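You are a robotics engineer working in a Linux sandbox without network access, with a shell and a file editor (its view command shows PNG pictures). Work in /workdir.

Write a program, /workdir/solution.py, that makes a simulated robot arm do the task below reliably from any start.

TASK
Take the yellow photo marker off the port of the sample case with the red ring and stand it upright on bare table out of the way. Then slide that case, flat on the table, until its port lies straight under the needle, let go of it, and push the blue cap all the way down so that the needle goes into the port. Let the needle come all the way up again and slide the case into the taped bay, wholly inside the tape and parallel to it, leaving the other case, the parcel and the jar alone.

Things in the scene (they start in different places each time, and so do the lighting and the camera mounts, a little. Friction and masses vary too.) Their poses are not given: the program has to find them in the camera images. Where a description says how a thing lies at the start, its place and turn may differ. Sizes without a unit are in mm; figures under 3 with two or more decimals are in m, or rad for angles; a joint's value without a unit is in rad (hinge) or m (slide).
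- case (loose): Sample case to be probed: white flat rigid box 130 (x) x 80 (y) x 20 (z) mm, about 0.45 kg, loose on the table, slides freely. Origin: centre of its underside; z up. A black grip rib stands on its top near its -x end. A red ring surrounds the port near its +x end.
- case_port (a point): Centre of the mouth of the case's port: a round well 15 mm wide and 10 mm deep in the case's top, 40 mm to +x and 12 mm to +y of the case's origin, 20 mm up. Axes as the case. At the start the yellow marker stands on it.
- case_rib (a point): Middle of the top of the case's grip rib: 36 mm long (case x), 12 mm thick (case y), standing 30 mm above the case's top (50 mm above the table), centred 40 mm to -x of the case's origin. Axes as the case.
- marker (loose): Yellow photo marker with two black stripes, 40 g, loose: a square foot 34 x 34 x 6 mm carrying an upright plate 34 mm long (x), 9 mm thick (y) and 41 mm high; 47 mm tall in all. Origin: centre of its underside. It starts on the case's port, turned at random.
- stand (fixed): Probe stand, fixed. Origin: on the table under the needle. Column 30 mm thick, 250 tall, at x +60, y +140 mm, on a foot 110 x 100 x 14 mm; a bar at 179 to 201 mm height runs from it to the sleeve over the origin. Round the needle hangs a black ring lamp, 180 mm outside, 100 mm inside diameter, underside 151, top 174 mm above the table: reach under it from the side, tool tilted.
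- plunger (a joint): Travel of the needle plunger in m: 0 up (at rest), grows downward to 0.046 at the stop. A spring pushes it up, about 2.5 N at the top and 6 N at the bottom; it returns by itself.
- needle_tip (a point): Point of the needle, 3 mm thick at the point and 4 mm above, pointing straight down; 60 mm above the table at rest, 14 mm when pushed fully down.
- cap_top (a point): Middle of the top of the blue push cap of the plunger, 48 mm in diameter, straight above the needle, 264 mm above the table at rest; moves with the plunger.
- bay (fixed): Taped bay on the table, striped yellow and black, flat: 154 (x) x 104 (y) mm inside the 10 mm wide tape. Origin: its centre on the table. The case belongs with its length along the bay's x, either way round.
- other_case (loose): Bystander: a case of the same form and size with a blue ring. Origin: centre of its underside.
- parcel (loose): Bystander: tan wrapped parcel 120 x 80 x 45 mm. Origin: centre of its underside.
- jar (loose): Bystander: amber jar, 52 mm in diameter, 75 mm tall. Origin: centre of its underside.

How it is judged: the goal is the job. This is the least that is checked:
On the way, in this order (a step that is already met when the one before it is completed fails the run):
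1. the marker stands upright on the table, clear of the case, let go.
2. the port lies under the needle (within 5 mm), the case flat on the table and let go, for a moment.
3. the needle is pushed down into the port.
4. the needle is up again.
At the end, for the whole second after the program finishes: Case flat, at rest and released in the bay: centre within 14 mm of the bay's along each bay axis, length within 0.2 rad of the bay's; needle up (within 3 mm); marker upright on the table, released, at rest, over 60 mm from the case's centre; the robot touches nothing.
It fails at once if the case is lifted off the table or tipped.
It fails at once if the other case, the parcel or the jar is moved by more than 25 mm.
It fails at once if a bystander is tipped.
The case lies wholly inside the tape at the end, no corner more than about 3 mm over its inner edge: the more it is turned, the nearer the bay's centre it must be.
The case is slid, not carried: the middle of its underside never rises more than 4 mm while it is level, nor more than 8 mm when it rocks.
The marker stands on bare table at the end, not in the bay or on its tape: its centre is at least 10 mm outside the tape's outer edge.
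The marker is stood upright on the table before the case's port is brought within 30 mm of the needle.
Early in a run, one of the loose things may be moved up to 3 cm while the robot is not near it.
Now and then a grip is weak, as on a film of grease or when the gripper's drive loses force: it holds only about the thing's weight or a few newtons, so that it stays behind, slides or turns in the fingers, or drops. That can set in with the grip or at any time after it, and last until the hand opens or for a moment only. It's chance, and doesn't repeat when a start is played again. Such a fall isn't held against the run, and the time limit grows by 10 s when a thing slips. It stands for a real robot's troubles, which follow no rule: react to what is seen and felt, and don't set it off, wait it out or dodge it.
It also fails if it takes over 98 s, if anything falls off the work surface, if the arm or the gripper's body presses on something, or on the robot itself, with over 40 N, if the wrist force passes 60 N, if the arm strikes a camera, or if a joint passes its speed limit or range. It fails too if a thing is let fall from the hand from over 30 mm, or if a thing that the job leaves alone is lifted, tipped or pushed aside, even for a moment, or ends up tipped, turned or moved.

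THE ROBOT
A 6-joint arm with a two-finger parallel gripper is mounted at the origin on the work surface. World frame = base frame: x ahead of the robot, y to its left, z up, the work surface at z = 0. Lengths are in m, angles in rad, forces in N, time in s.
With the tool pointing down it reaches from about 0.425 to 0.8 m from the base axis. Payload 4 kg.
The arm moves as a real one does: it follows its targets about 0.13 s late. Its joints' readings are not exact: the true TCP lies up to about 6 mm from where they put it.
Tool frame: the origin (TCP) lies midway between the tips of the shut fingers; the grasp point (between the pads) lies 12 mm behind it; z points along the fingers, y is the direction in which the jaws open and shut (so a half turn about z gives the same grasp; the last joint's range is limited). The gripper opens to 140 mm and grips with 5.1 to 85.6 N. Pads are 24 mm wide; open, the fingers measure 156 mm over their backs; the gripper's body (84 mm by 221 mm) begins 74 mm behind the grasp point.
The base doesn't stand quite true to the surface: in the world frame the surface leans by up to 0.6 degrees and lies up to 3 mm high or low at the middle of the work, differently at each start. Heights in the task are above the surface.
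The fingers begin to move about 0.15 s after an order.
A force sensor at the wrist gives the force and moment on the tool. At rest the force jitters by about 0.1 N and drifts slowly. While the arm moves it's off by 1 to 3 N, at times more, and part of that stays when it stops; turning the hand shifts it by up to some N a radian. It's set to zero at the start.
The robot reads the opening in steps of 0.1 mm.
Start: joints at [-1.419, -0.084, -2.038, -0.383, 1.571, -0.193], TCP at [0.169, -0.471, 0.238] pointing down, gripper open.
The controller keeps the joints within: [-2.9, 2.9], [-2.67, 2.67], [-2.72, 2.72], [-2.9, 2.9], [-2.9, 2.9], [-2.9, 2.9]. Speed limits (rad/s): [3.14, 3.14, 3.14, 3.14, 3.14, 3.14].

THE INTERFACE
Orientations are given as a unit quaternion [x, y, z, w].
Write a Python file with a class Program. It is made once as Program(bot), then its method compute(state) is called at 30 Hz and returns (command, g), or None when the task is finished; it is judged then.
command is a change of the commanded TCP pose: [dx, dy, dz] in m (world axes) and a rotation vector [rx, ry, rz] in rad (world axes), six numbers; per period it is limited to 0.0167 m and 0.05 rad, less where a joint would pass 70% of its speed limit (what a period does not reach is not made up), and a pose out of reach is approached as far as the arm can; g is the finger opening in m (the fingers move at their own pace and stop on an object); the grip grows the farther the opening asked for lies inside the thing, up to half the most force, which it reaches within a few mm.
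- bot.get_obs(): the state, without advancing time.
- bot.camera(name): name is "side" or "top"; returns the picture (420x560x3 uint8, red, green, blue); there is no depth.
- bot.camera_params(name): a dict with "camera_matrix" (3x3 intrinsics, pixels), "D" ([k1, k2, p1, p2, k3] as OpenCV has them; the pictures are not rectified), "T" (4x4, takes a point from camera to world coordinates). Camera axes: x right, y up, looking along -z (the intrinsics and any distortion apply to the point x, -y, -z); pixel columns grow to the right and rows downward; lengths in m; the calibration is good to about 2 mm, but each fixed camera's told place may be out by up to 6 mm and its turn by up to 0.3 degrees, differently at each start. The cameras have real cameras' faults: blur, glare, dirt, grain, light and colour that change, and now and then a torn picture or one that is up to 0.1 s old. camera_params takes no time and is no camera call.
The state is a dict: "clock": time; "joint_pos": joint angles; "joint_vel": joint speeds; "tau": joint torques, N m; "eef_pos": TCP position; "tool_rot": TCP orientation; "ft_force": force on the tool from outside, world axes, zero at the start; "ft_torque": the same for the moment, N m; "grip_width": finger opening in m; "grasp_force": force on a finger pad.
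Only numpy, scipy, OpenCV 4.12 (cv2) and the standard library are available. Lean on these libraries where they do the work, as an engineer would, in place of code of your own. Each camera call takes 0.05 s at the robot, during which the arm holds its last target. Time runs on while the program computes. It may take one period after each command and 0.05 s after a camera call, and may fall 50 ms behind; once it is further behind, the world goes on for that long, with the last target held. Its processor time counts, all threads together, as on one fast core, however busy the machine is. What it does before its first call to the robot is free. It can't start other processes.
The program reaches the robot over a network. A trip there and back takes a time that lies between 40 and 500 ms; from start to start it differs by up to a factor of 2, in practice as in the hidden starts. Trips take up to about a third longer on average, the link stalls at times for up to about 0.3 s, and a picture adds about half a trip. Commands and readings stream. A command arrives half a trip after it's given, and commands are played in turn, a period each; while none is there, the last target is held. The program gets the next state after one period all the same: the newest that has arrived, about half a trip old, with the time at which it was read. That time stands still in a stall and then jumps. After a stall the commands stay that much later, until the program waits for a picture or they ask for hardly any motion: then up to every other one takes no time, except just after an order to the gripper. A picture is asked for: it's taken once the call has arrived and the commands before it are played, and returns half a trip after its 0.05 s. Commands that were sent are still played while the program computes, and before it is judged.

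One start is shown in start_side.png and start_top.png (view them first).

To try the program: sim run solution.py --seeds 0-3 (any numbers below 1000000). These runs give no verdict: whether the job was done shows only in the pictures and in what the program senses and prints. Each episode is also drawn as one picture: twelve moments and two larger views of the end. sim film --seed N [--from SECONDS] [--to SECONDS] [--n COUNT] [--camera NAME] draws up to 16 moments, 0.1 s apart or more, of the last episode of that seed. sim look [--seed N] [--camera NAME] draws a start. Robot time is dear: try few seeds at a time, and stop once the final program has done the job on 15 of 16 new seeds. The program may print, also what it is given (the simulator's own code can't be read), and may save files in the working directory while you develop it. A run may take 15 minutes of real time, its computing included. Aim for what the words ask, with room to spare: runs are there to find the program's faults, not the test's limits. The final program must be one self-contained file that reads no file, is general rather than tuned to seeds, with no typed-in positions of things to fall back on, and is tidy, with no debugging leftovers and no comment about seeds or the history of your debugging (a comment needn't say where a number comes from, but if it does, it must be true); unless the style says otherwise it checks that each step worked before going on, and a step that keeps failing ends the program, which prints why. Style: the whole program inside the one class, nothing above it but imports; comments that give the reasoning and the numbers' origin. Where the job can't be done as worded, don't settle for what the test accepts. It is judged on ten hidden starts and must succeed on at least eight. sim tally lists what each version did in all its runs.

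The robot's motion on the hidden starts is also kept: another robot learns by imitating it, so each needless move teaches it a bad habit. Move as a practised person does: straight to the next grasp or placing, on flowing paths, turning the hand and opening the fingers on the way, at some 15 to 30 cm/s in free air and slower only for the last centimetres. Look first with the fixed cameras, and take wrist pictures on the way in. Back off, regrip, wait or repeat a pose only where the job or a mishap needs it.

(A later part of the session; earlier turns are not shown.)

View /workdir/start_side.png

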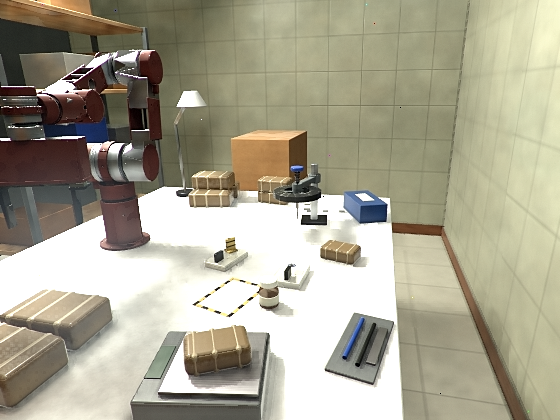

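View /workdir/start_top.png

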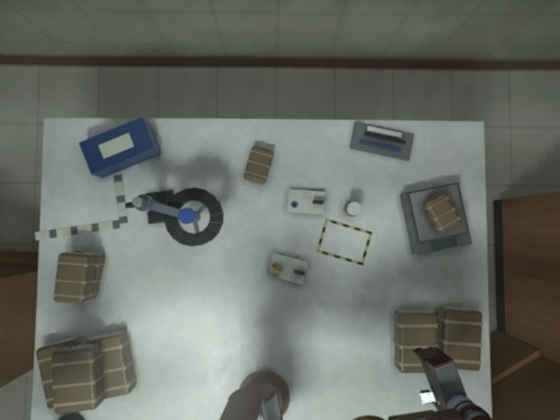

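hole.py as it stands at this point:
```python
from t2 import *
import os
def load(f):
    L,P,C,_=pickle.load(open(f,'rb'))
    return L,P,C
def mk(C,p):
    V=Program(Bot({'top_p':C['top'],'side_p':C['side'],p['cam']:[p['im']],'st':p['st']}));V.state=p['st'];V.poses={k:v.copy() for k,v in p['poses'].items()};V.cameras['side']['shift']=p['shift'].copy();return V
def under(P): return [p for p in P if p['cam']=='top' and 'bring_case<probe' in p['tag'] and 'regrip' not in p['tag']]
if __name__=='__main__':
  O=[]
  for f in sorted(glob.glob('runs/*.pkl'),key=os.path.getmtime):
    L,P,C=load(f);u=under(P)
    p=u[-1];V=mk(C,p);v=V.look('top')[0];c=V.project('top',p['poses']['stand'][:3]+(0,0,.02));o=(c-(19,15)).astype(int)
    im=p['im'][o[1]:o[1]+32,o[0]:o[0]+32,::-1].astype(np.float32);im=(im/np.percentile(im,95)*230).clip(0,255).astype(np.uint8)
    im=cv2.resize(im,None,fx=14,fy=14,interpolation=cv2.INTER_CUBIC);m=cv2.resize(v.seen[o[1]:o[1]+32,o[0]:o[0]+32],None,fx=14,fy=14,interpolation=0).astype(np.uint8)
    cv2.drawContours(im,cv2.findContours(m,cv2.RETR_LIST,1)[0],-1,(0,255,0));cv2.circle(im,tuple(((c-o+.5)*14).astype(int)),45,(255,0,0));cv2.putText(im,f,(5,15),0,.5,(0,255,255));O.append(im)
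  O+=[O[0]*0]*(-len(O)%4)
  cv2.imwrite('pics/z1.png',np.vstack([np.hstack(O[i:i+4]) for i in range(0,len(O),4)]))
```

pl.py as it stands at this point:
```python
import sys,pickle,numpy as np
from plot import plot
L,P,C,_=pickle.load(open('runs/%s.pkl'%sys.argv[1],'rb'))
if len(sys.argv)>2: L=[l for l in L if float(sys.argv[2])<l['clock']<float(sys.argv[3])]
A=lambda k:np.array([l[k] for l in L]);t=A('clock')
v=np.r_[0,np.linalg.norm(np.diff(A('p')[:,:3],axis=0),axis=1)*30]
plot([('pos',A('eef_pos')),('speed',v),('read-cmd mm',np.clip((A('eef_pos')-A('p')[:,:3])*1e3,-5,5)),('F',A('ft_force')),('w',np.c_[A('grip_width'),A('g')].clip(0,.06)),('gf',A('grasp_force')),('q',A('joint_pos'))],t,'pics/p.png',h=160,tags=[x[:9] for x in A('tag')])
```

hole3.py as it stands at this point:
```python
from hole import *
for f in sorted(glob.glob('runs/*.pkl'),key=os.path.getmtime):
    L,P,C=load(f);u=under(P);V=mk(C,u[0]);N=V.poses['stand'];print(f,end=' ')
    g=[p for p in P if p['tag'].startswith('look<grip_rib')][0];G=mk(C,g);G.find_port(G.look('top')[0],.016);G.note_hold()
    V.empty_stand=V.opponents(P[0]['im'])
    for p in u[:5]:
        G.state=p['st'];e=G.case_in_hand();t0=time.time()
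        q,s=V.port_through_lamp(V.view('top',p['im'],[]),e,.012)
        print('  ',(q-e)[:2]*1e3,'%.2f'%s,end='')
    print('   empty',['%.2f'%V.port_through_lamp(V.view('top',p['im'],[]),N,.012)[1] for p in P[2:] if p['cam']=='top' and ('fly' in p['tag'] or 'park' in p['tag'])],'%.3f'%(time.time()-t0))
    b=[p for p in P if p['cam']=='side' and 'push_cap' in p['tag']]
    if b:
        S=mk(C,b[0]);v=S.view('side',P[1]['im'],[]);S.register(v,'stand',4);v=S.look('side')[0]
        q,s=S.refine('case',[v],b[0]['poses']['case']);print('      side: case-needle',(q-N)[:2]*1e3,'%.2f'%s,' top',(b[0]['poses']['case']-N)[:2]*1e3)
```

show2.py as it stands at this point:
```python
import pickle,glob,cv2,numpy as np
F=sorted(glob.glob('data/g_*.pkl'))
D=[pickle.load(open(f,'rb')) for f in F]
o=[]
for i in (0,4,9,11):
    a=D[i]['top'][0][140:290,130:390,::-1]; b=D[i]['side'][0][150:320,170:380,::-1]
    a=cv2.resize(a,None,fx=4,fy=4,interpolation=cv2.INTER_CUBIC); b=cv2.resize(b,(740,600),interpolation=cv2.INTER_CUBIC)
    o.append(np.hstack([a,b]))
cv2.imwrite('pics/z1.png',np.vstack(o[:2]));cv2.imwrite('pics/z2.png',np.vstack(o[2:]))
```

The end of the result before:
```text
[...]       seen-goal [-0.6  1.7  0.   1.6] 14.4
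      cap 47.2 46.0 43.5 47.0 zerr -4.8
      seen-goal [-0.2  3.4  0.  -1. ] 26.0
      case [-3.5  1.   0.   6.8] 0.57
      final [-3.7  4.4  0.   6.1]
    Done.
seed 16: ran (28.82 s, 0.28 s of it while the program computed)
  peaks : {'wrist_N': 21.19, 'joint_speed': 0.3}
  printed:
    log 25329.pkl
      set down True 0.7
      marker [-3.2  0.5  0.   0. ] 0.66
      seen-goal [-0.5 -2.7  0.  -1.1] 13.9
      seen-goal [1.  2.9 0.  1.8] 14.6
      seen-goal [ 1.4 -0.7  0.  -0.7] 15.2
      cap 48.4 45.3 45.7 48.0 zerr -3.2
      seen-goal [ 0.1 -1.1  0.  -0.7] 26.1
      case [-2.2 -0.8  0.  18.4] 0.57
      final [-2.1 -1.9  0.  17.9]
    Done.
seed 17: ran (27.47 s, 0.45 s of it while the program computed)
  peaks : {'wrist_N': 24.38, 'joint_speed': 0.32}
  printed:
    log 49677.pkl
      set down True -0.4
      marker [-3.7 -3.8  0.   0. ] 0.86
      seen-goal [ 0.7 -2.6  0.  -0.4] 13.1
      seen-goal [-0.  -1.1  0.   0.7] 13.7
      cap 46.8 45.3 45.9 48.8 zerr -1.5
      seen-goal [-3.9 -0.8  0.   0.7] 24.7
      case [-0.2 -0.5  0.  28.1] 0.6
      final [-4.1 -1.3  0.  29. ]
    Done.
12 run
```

```bash
cd /workdir; cat > seq.py <<'E'
from hole import *
for f in sys.argv[1:]:
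    L,P,C=load('runs/%s.pkl'%f);u=under(P);V=mk(C,u[0]);N=V.poses['stand'];V.empty_stand=V.opponents(P[0]['im']);print(f)
    for p in u:
        l=[l for l in L if l['clock']<p['st']['clock']-.05][-1];V.state=p['st']
        q,s=V.port_through_lamp(V.view('top',p['im'],[]),p['poses']['case'],.012)
        print('  t%.1f'%p['st']['clock'],'tgt',l['p'][:3]*1e3,'read',V.reading()*1e3,'exp',(p['poses']['case']-N)[:2]*1e3,'seen',(q-N)[:2]*1e3,'%.2f'%s,'F',p['st']['ft_force'],p['st']['grasp_force'])
E
python3 seq.py 33667 25329 82813 98192 9644
cat > ends.py <<'E'
from hole import *
O=[]
for f in sorted(glob.glob('runs/*.pkl'),key=os.path.getmtime)[-int(sys.argv[1]):]:
    L,P,C=load(f);p=[p for p in P if p['cam']=='top'][-1];V=mk(C,p);P0=[q for q in P if len(q['poses'])][0]['poses']
    im=p['im'][140:300,150:400,::-1].astype(np.float32);im=(im/np.percentile(im,90)*200).clip(0,255).astype(np.uint8);im=cv2.resize(im,None,fx=1.9,fy=1.9,interpolation=cv2.INTER_CUBIC)
    for k in V.BYSTANDERS:
        uv=(V.project('top',V.place(V.models[k][0][-1 if k!='other_case' else 2][0],P0[k]))-(150,140)+.5)*1.9-.5
        cv2.polylines(im,[cv2.convexHull((uv*16).astype(np.int32))],True,(0,0,255),1,8,4)
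    cv2.putText(im,f[5:-4],(5,15),0,.5,(0,255,255));O.append(im)
O+=[O[0]*0]*(-len(O)%4)
cv2.imwrite('pics/z1.png',np.vstack([np.hstack(O[i:i+4]) for i in range(0,len(O),4)]))
E
python3 ends.py 12; python3 pl.py 82813 9.5 19
```

View /workdir/pics/z1.png

View /workdir/pics/p.png

```text
33667
  t14.0 tgt [514.9 212.9  33.5] read [ 514.8  213.1   32.9 1287.1  561. ] exp [-0.2  0. ] seen [ 0.7 -3.2] 0.72 F [ 1.4 -2.2  5. ] 42.798017263412476
  t14.7 tgt [514.2 215.5  33.5] read [ 514.2  216.5   32.9 1288.8  561. ] exp [0. 0.] seen [2.5 4.4] 0.70 F [ 2.7 -2.2  4.6] 42.797101736068726
  t15.4 tgt [512.  211.6  33.4] read [ 511.3  213.1   33.  1288.9  563.1] exp [-0.5  1.6] seen [-2.9 -3.2] 0.78 F [2.1 2.5 5.1] 42.797221541404724
  t16.1 tgt [514.6 214.6  33.4] read [ 514.4  214.    32.9 1286.9  559.6] exp [ 0.3 -2.3] seen [ 0.9 -1.6] 0.74 F [ 0.5 -1.5  5.6] 42.79701590538025
25329
  t13.9 tgt [681.4 181.6  33.9] read [ 680.5  181.7   32.6 1813.6  560.6] exp [-1.2 -0. ] seen [-0.5 -2.7] 0.84 F [-0.6  6.6 -1. ] 42.55039930343628
  t14.6 tgt [681.8 183.8  33.4] read [ 681.8  184.8   33.1 1816.6  560.5] exp [0.3 0.6] seen [1.  2.9] 0.79 F [-0.2  7.2 -2.5] 42.59963393211365
  t15.2 tgt [680.8 181.1  33. ] read [ 680.9  182.    32.8 1814.4  561.4] exp [0.5 0.1] seen [ 1.4 -0.7] 0.84 F [ 0.   7.  -1.4] 42.59011387825012
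82813
  t13.4 tgt [577.2 180.8  34. ] read [ 576.4  183.    33.5 1299.   562.9] exp [-0.8  1.6] seen [-0.9 -7.4] 0.95 F [5.7 2.1 8.1] 42.814512848854065
  t17.8 tgt [576.8 179.5  34.7] read [ 577.1  180.1   34.7 1298.3  561.6] exp [ 0.2 -0.1] seen [0.2 0.6] 0.86 F [6.8 2.5 5.9] 42.65317440032959
98192
  t12.4 tgt [583.9  91.   34.4] read [ 584.1   93.1   34.4 1313.2  561.9] exp [-0.4  1.5] seen [0.5 3.4] 0.74 F [-0.5 -1.2  7. ] 42.6871733269698
  t13.0 tgt [583.3  87.6  34.4] read [ 583.7   92.1   34.4 1312.2  565.7] exp [0.1 2.5] seen [-0.3  2.2] 0.70 F [1.7 3.  5.7] 42.6513014996317
  t13.7 tgt [583.5  85.7  34.4] read [ 583.7   90.2   34.4 1311.   566.4] exp [-0.1  0.4] seen [-0.6  0.1] 0.77 F [1.2 3.3 6. ] 42.64844592745021
9644
  t13.8 tgt [565.4 114.9  36.1] read [ 565.8  117.3   36.6 1409.4  563.5] exp [-0.   1.6] seen [-0.5  1.6] 0.83 F [-3.9 -6.2  8.7] 42.842828035354614
  t14.4 tgt [565.6 113.7  36.2] read [ 565.8  117.3   36.7 1408.6  565. ] exp [-0.4  1.6] seen [-0.6  1.7] 0.84 F [-2.4 -3.4  6.2] 42.83207595348358
```

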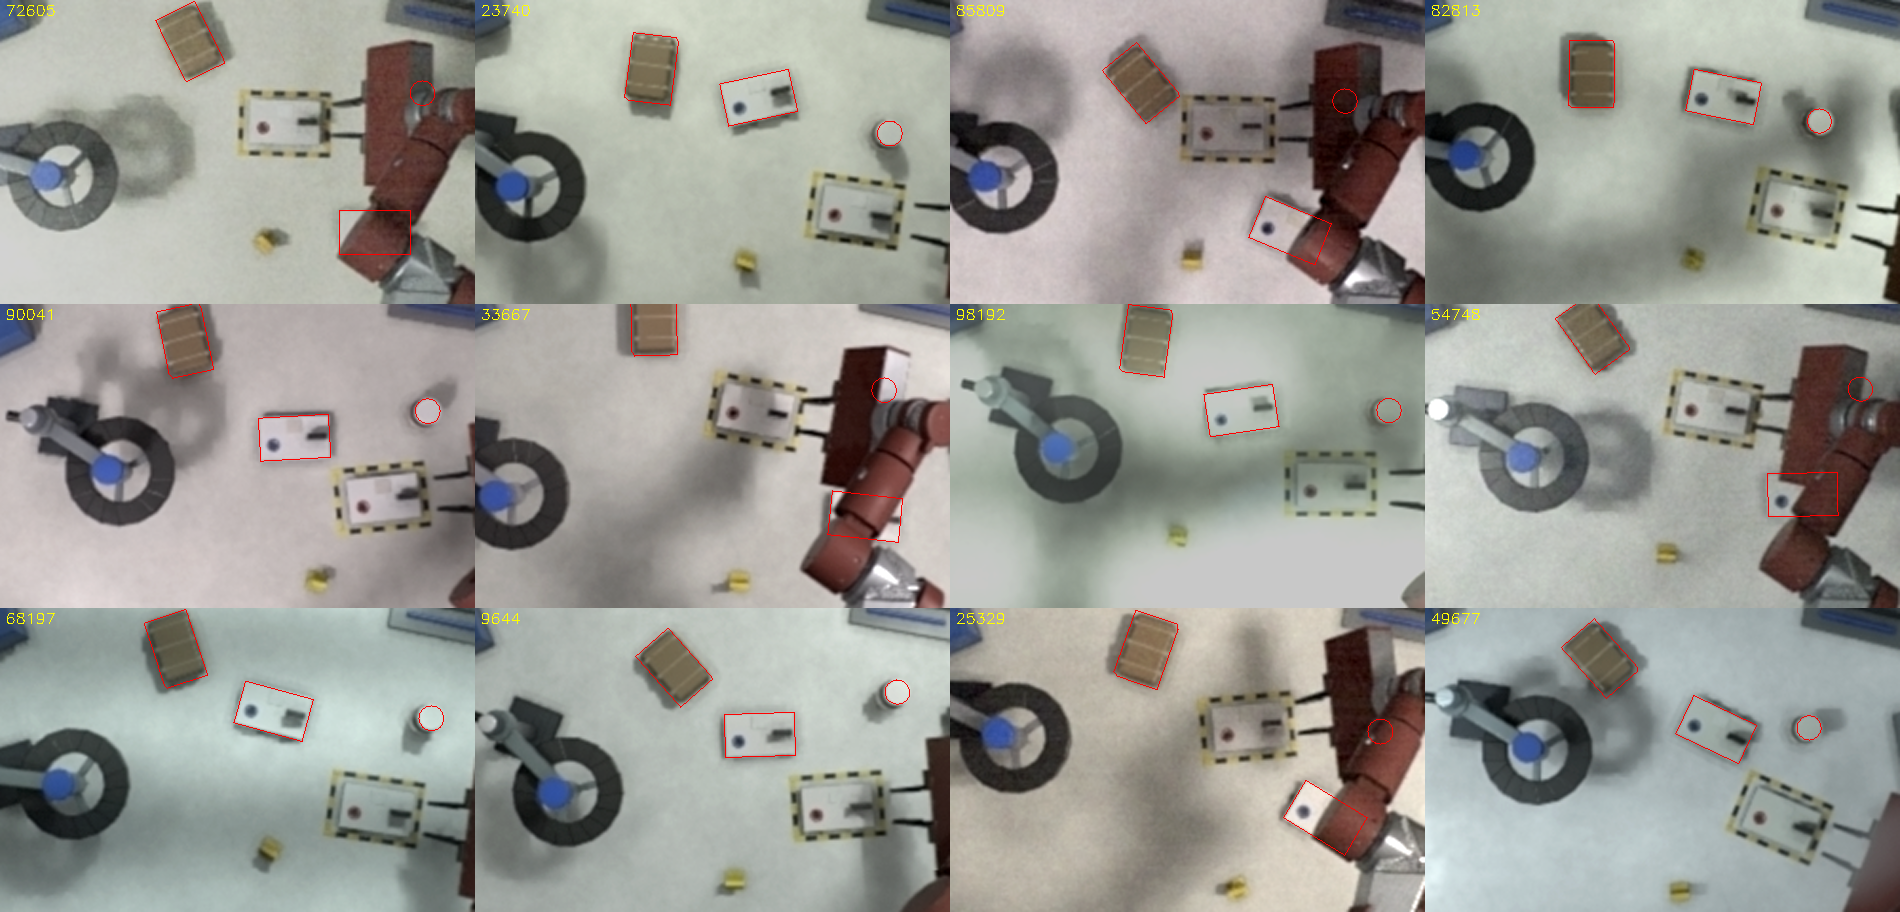

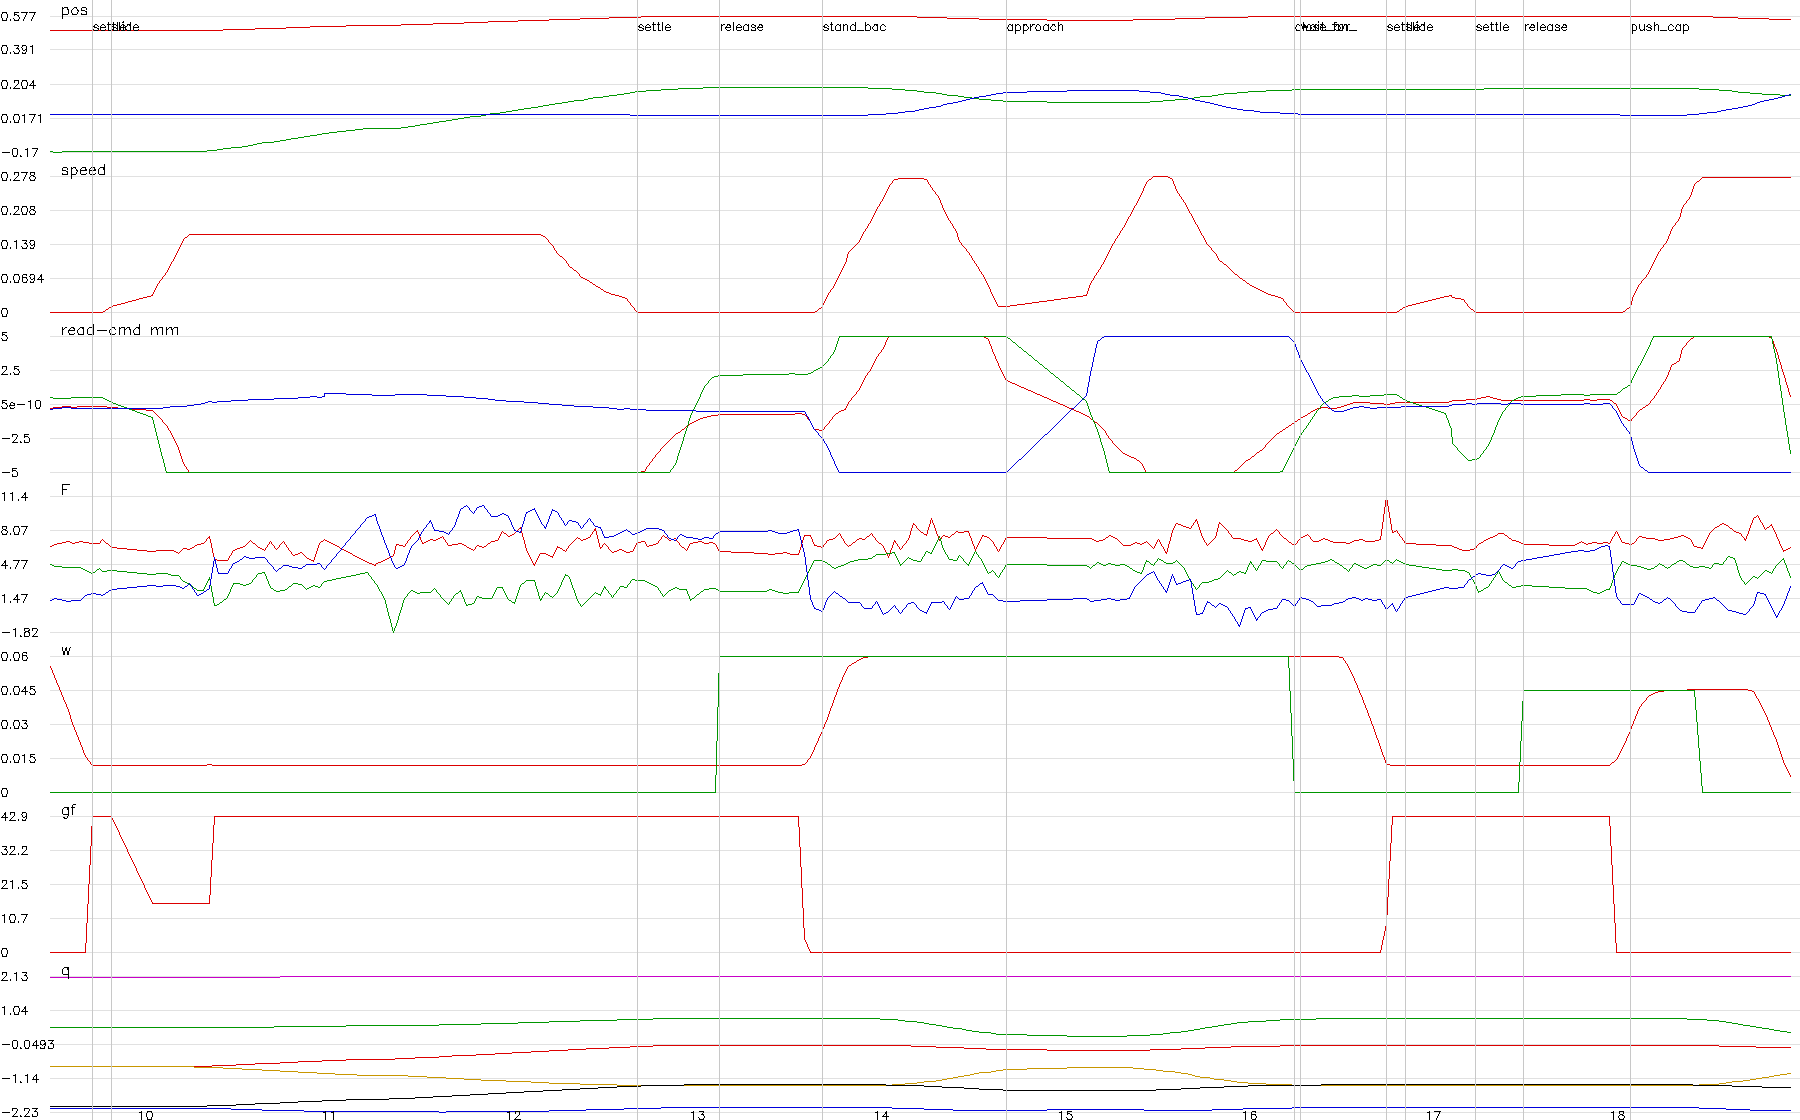

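```bash
cd /workdir; cat > hole4.py <<'E'
from hole import *
O=[]
for f in sys.argv[1:]:
    L,P,C=load('runs/%s.pkl'%f);u=under(P);V=mk(C,u[0]);N=V.poses['stand'];V.empty_stand=V.opponents(P[0]['im'])
    c=V.project('top',N[:3]+(0,0,.02));o=(c-(13,11)).astype(int);S=12;cut=lambda a:cv2.resize(a[o[1]:o[1]+24,o[0]:o[0]+24],None,fx=S,fy=S,interpolation=cv2.INTER_CUBIC)
    r1=[];r2=[]
    for p in ([P[0]]+u+u+u+u)[:5]:
        q,s=V.port_through_lamp(V.view('top',p['im'],[]),N,.012)
        a=cut(p['im'][:,:,::-1]).astype(np.float32);a=(a/np.percentile(a,97)*230).clip(0,255).astype(np.uint8)
        d=cut(V.opponents(p['im'])[...,0]-V.empty_stand[...,0]);d=cv2.cvtColor((200+d*130).clip(0,255).astype(np.uint8),cv2.COLOR_GRAY2BGR)
        for im in(a,d):
            cv2.drawMarker(im,tuple(((c-o+.5)*S).astype(int)),(255,0,0),0,8);cv2.circle(im,tuple(((V.project('top',q[:3]+(0,0,.02))-o+.5)*S).astype(int)),36,(0,255,0))
        r1.append(a);r2.append(d)
    O+=[np.hstack(r1),np.hstack(r2)]
cv2.imwrite('pics/z1.png',np.vstack(O))
E
python3 hole4.py 33667 25329
```

View /workdir/pics/z1.png

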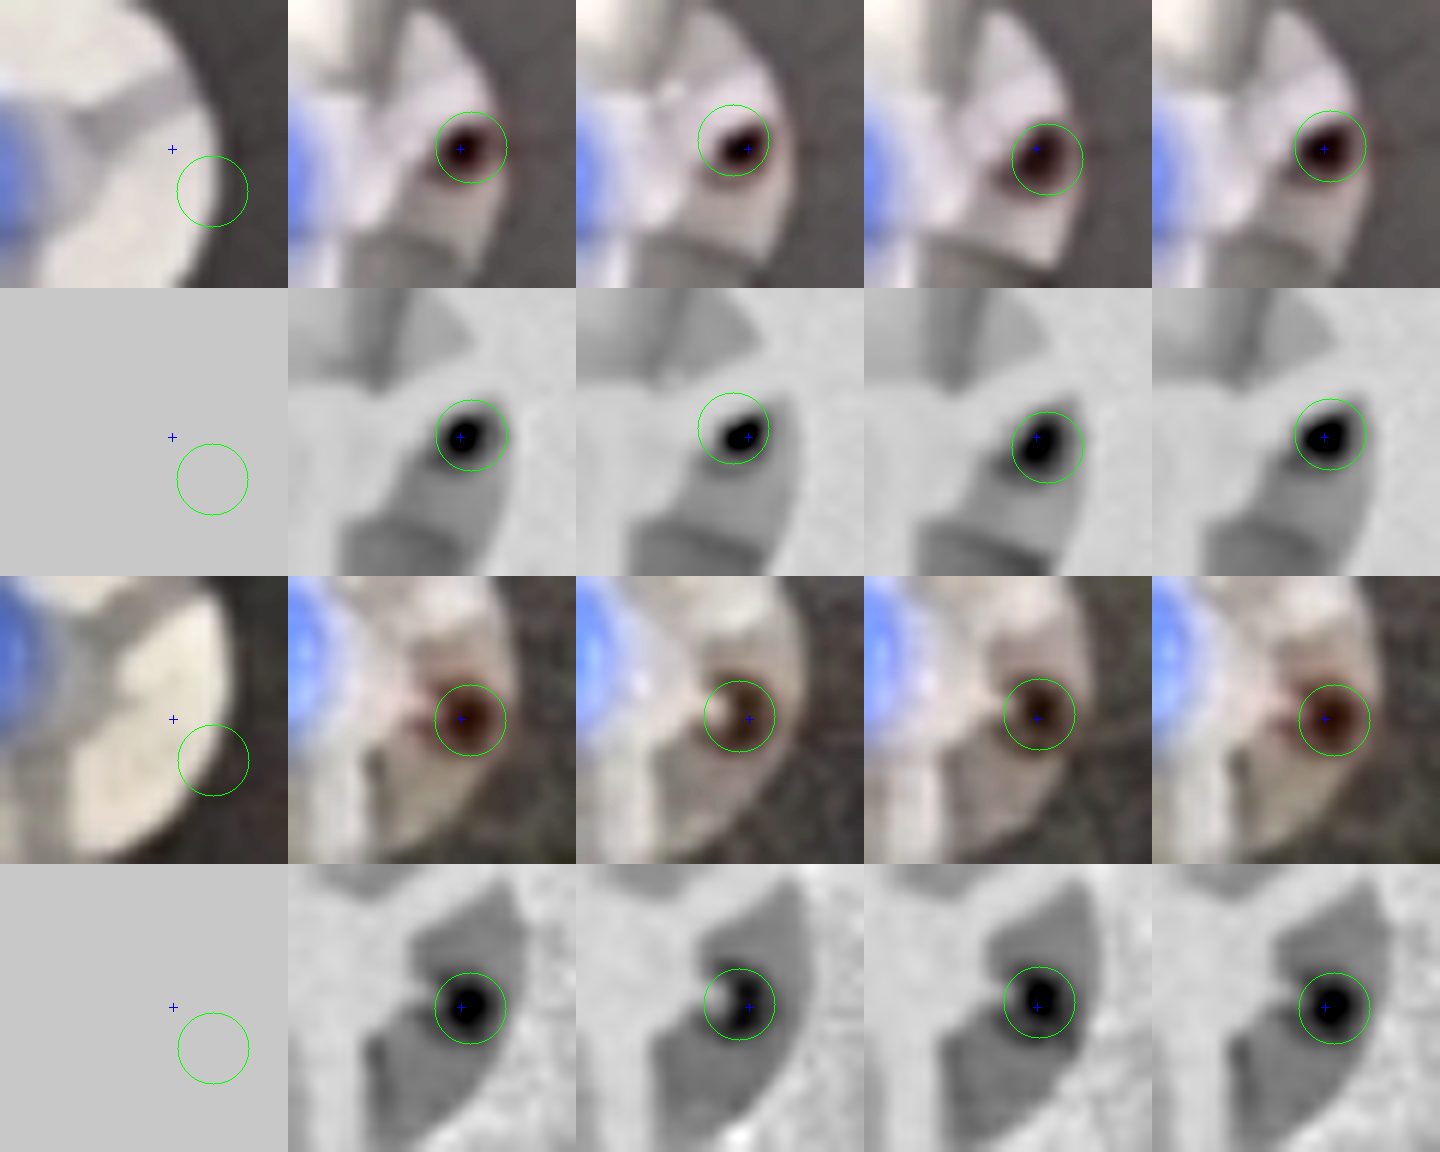

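```bash
cd /workdir; cat > hole5.py <<'E'
from hole import *
from scipy.optimize import least_squares
from scipy.special import ndtr
S=4
def setup(V,N,c,half=9):
    o=np.round(c).astype(int)-half;n=2*half+1;cov=np.zeros((n*S*2,n*S*2),np.uint8)
    if N is not None:
      for pts,_ in V.models['stand'][0]:
        cv2.fillConvexPoly(cov,cv2.convexHull(np.rint(((V.project('top',V.place(pts,N))-o+.5)*S*2-.5)*16).astype(np.int32)),255,8,4)
    clear=1-cv2.resize(cov,(n*S,n*S),interpolation=cv2.INTER_AREA).astype(np.float32)/255
    t=(np.arange(n*S)+.5)/S-.5;return o,n,clear,np.meshgrid(t+o[0],t+o[1])
def down(a,sig): return cv2.resize(cv2.GaussianBlur(a,(0,0),sig*S),None,fx=1/S,fy=1/S,interpolation=cv2.INTER_AREA).ravel()
def fit(V,im,ref,N,guess,gam=1.,sig=.95,R=11.5,ring=.6,free=False,win=3.5,pw=1):
    c=V.project('top',guess[:3]+(0,0,.02));J=np.array([V.project('top',guess[:3]+(0,0,.02)+d)-c for d in np.eye(3)[:2]*.001]).T;sc=np.sqrt(abs(np.linalg.det(J)))
    o,n,clear,(X,Y)=setup(V,N,c);cut=lambda a:((a[o[1]:o[1]+n,o[0]:o[0]+n].astype(float)/255)**gam@[.3,.5,.2]).ravel()
    I=cut(im);x,y=[a.ravel() for a in np.meshgrid(np.arange(n)+o[0],np.arange(n)+o[1])];p=c.copy()
    for it in range(2):
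        w=np.exp(-((x-p[0])**2+(y-p[1])**2)/(4*win**2))*down(clear,sig)**pw
        def res(q):
            s_,R_,r_=q[2:] if free else (sig,R,ring)
            d=np.hypot(X-q[0],Y-q[1])/sc;port=r_*ndtr((R_-d)*2)+(1-r_)*ndtr((7.5-d)*2);v=down(clear,s_)
            A=np.c_[down(clear*port,s_),v,v*(x-p[0]),v*(y-p[1])]
            if N is not None: A=np.c_[A,cut(ref),np.ones(len(x))]
            A=A*w[:,None];k=np.linalg.lstsq(A,I*w,rcond=None)[0];return (A@k-I*w)/I[w>.3].mean()
        s=least_squares(res,np.r_[p,sig,R,ring] if free else p,diff_step=1e-4 if not free else None);p=s.x[:2]
    return guess[:2]*1e3+np.linalg.solve(J,p-c),s.x[2:],np.sqrt(2*s.cost)
RUNS=[load(f) for f in sorted(glob.glob('runs/*.pkl'),key=os.path.getmtime)]
if __name__=='__main__':
  np.set_printoptions(precision=2)
  for gam in(1,2.2):
    A=[]
    for L,P,C in RUNS:
        g=[p for p in P if p['tag'].startswith('look<grip_rib')][0];G=mk(C,g);G.find_port(G.look('top')[0],.016);r=fit(G,g['im'],None,None,G.poses['case'],gam,free=True);A.append(np.r_[r[0]-G.poses['case'][:2]*1e3,r[1],r[2]])
    print(gam,np.median(A,0),np.std(A,0))
E
python3 hole5.py | grep -v port
```

```text
Traceback (most recent call last):
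  File "/workdir/hole5.py", line 33, in <module>
    g=[p for p in P if p['tag'].startswith('look<grip_rib')][0];G=mk(C,g);G.find_port(G.look('top')[0],.016);r=fit(G,g['im'],None,None,G.poses['case'],gam,free=True);A.append(np.r_[r[0]-G.poses['case'][:2]*1e3,r[1],r[2]])
                                                                                                               ~~~^^^^^^^^^^^^^^^^^^^^^^^^^^^^^^^^^^^^^^^^^^^^^^^^^^^
  File "/workdir/hole5.py", line 25, in fit
    s=least_squares(res,np.r_[p,sig,R,ring] if free else p,diff_step=1e-4 if not free else None);p=s.x[:2]
  File "/workdir/hole5.py", line 21, in res
    d=np.hypot(X-q[0],Y-q[1])/sc;port=r_*ndtr((R_-d)*2)+(1-r_)*ndtr((7.5-d)*2);v=down(clear,s_)
                                                                                 ~~~~^^^^^^^^^^
  File "/workdir/hole5.py", line 12, in down
    def down(a,sig): return cv2.resize(cv2.GaussianBlur(a,(0,0),sig*S),None,fx=1/S,fy=1/S,interpolation=cv2.INTER_AREA).ravel()
                                       ~~~~~~~~~~~~~~~~^^^^^^^^^^^^^^^
cv2.error: OpenCV(4.12.0) /io/opencv/modules/imgproc/src/smooth.dispatch.cpp:293: error: (-215:Assertion failed) ksize.width > 0 && ksize.width % 2 == 1 && ksize.height > 0 && ksize.height % 2 == 1 in function 'createGaussianKernels'
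```

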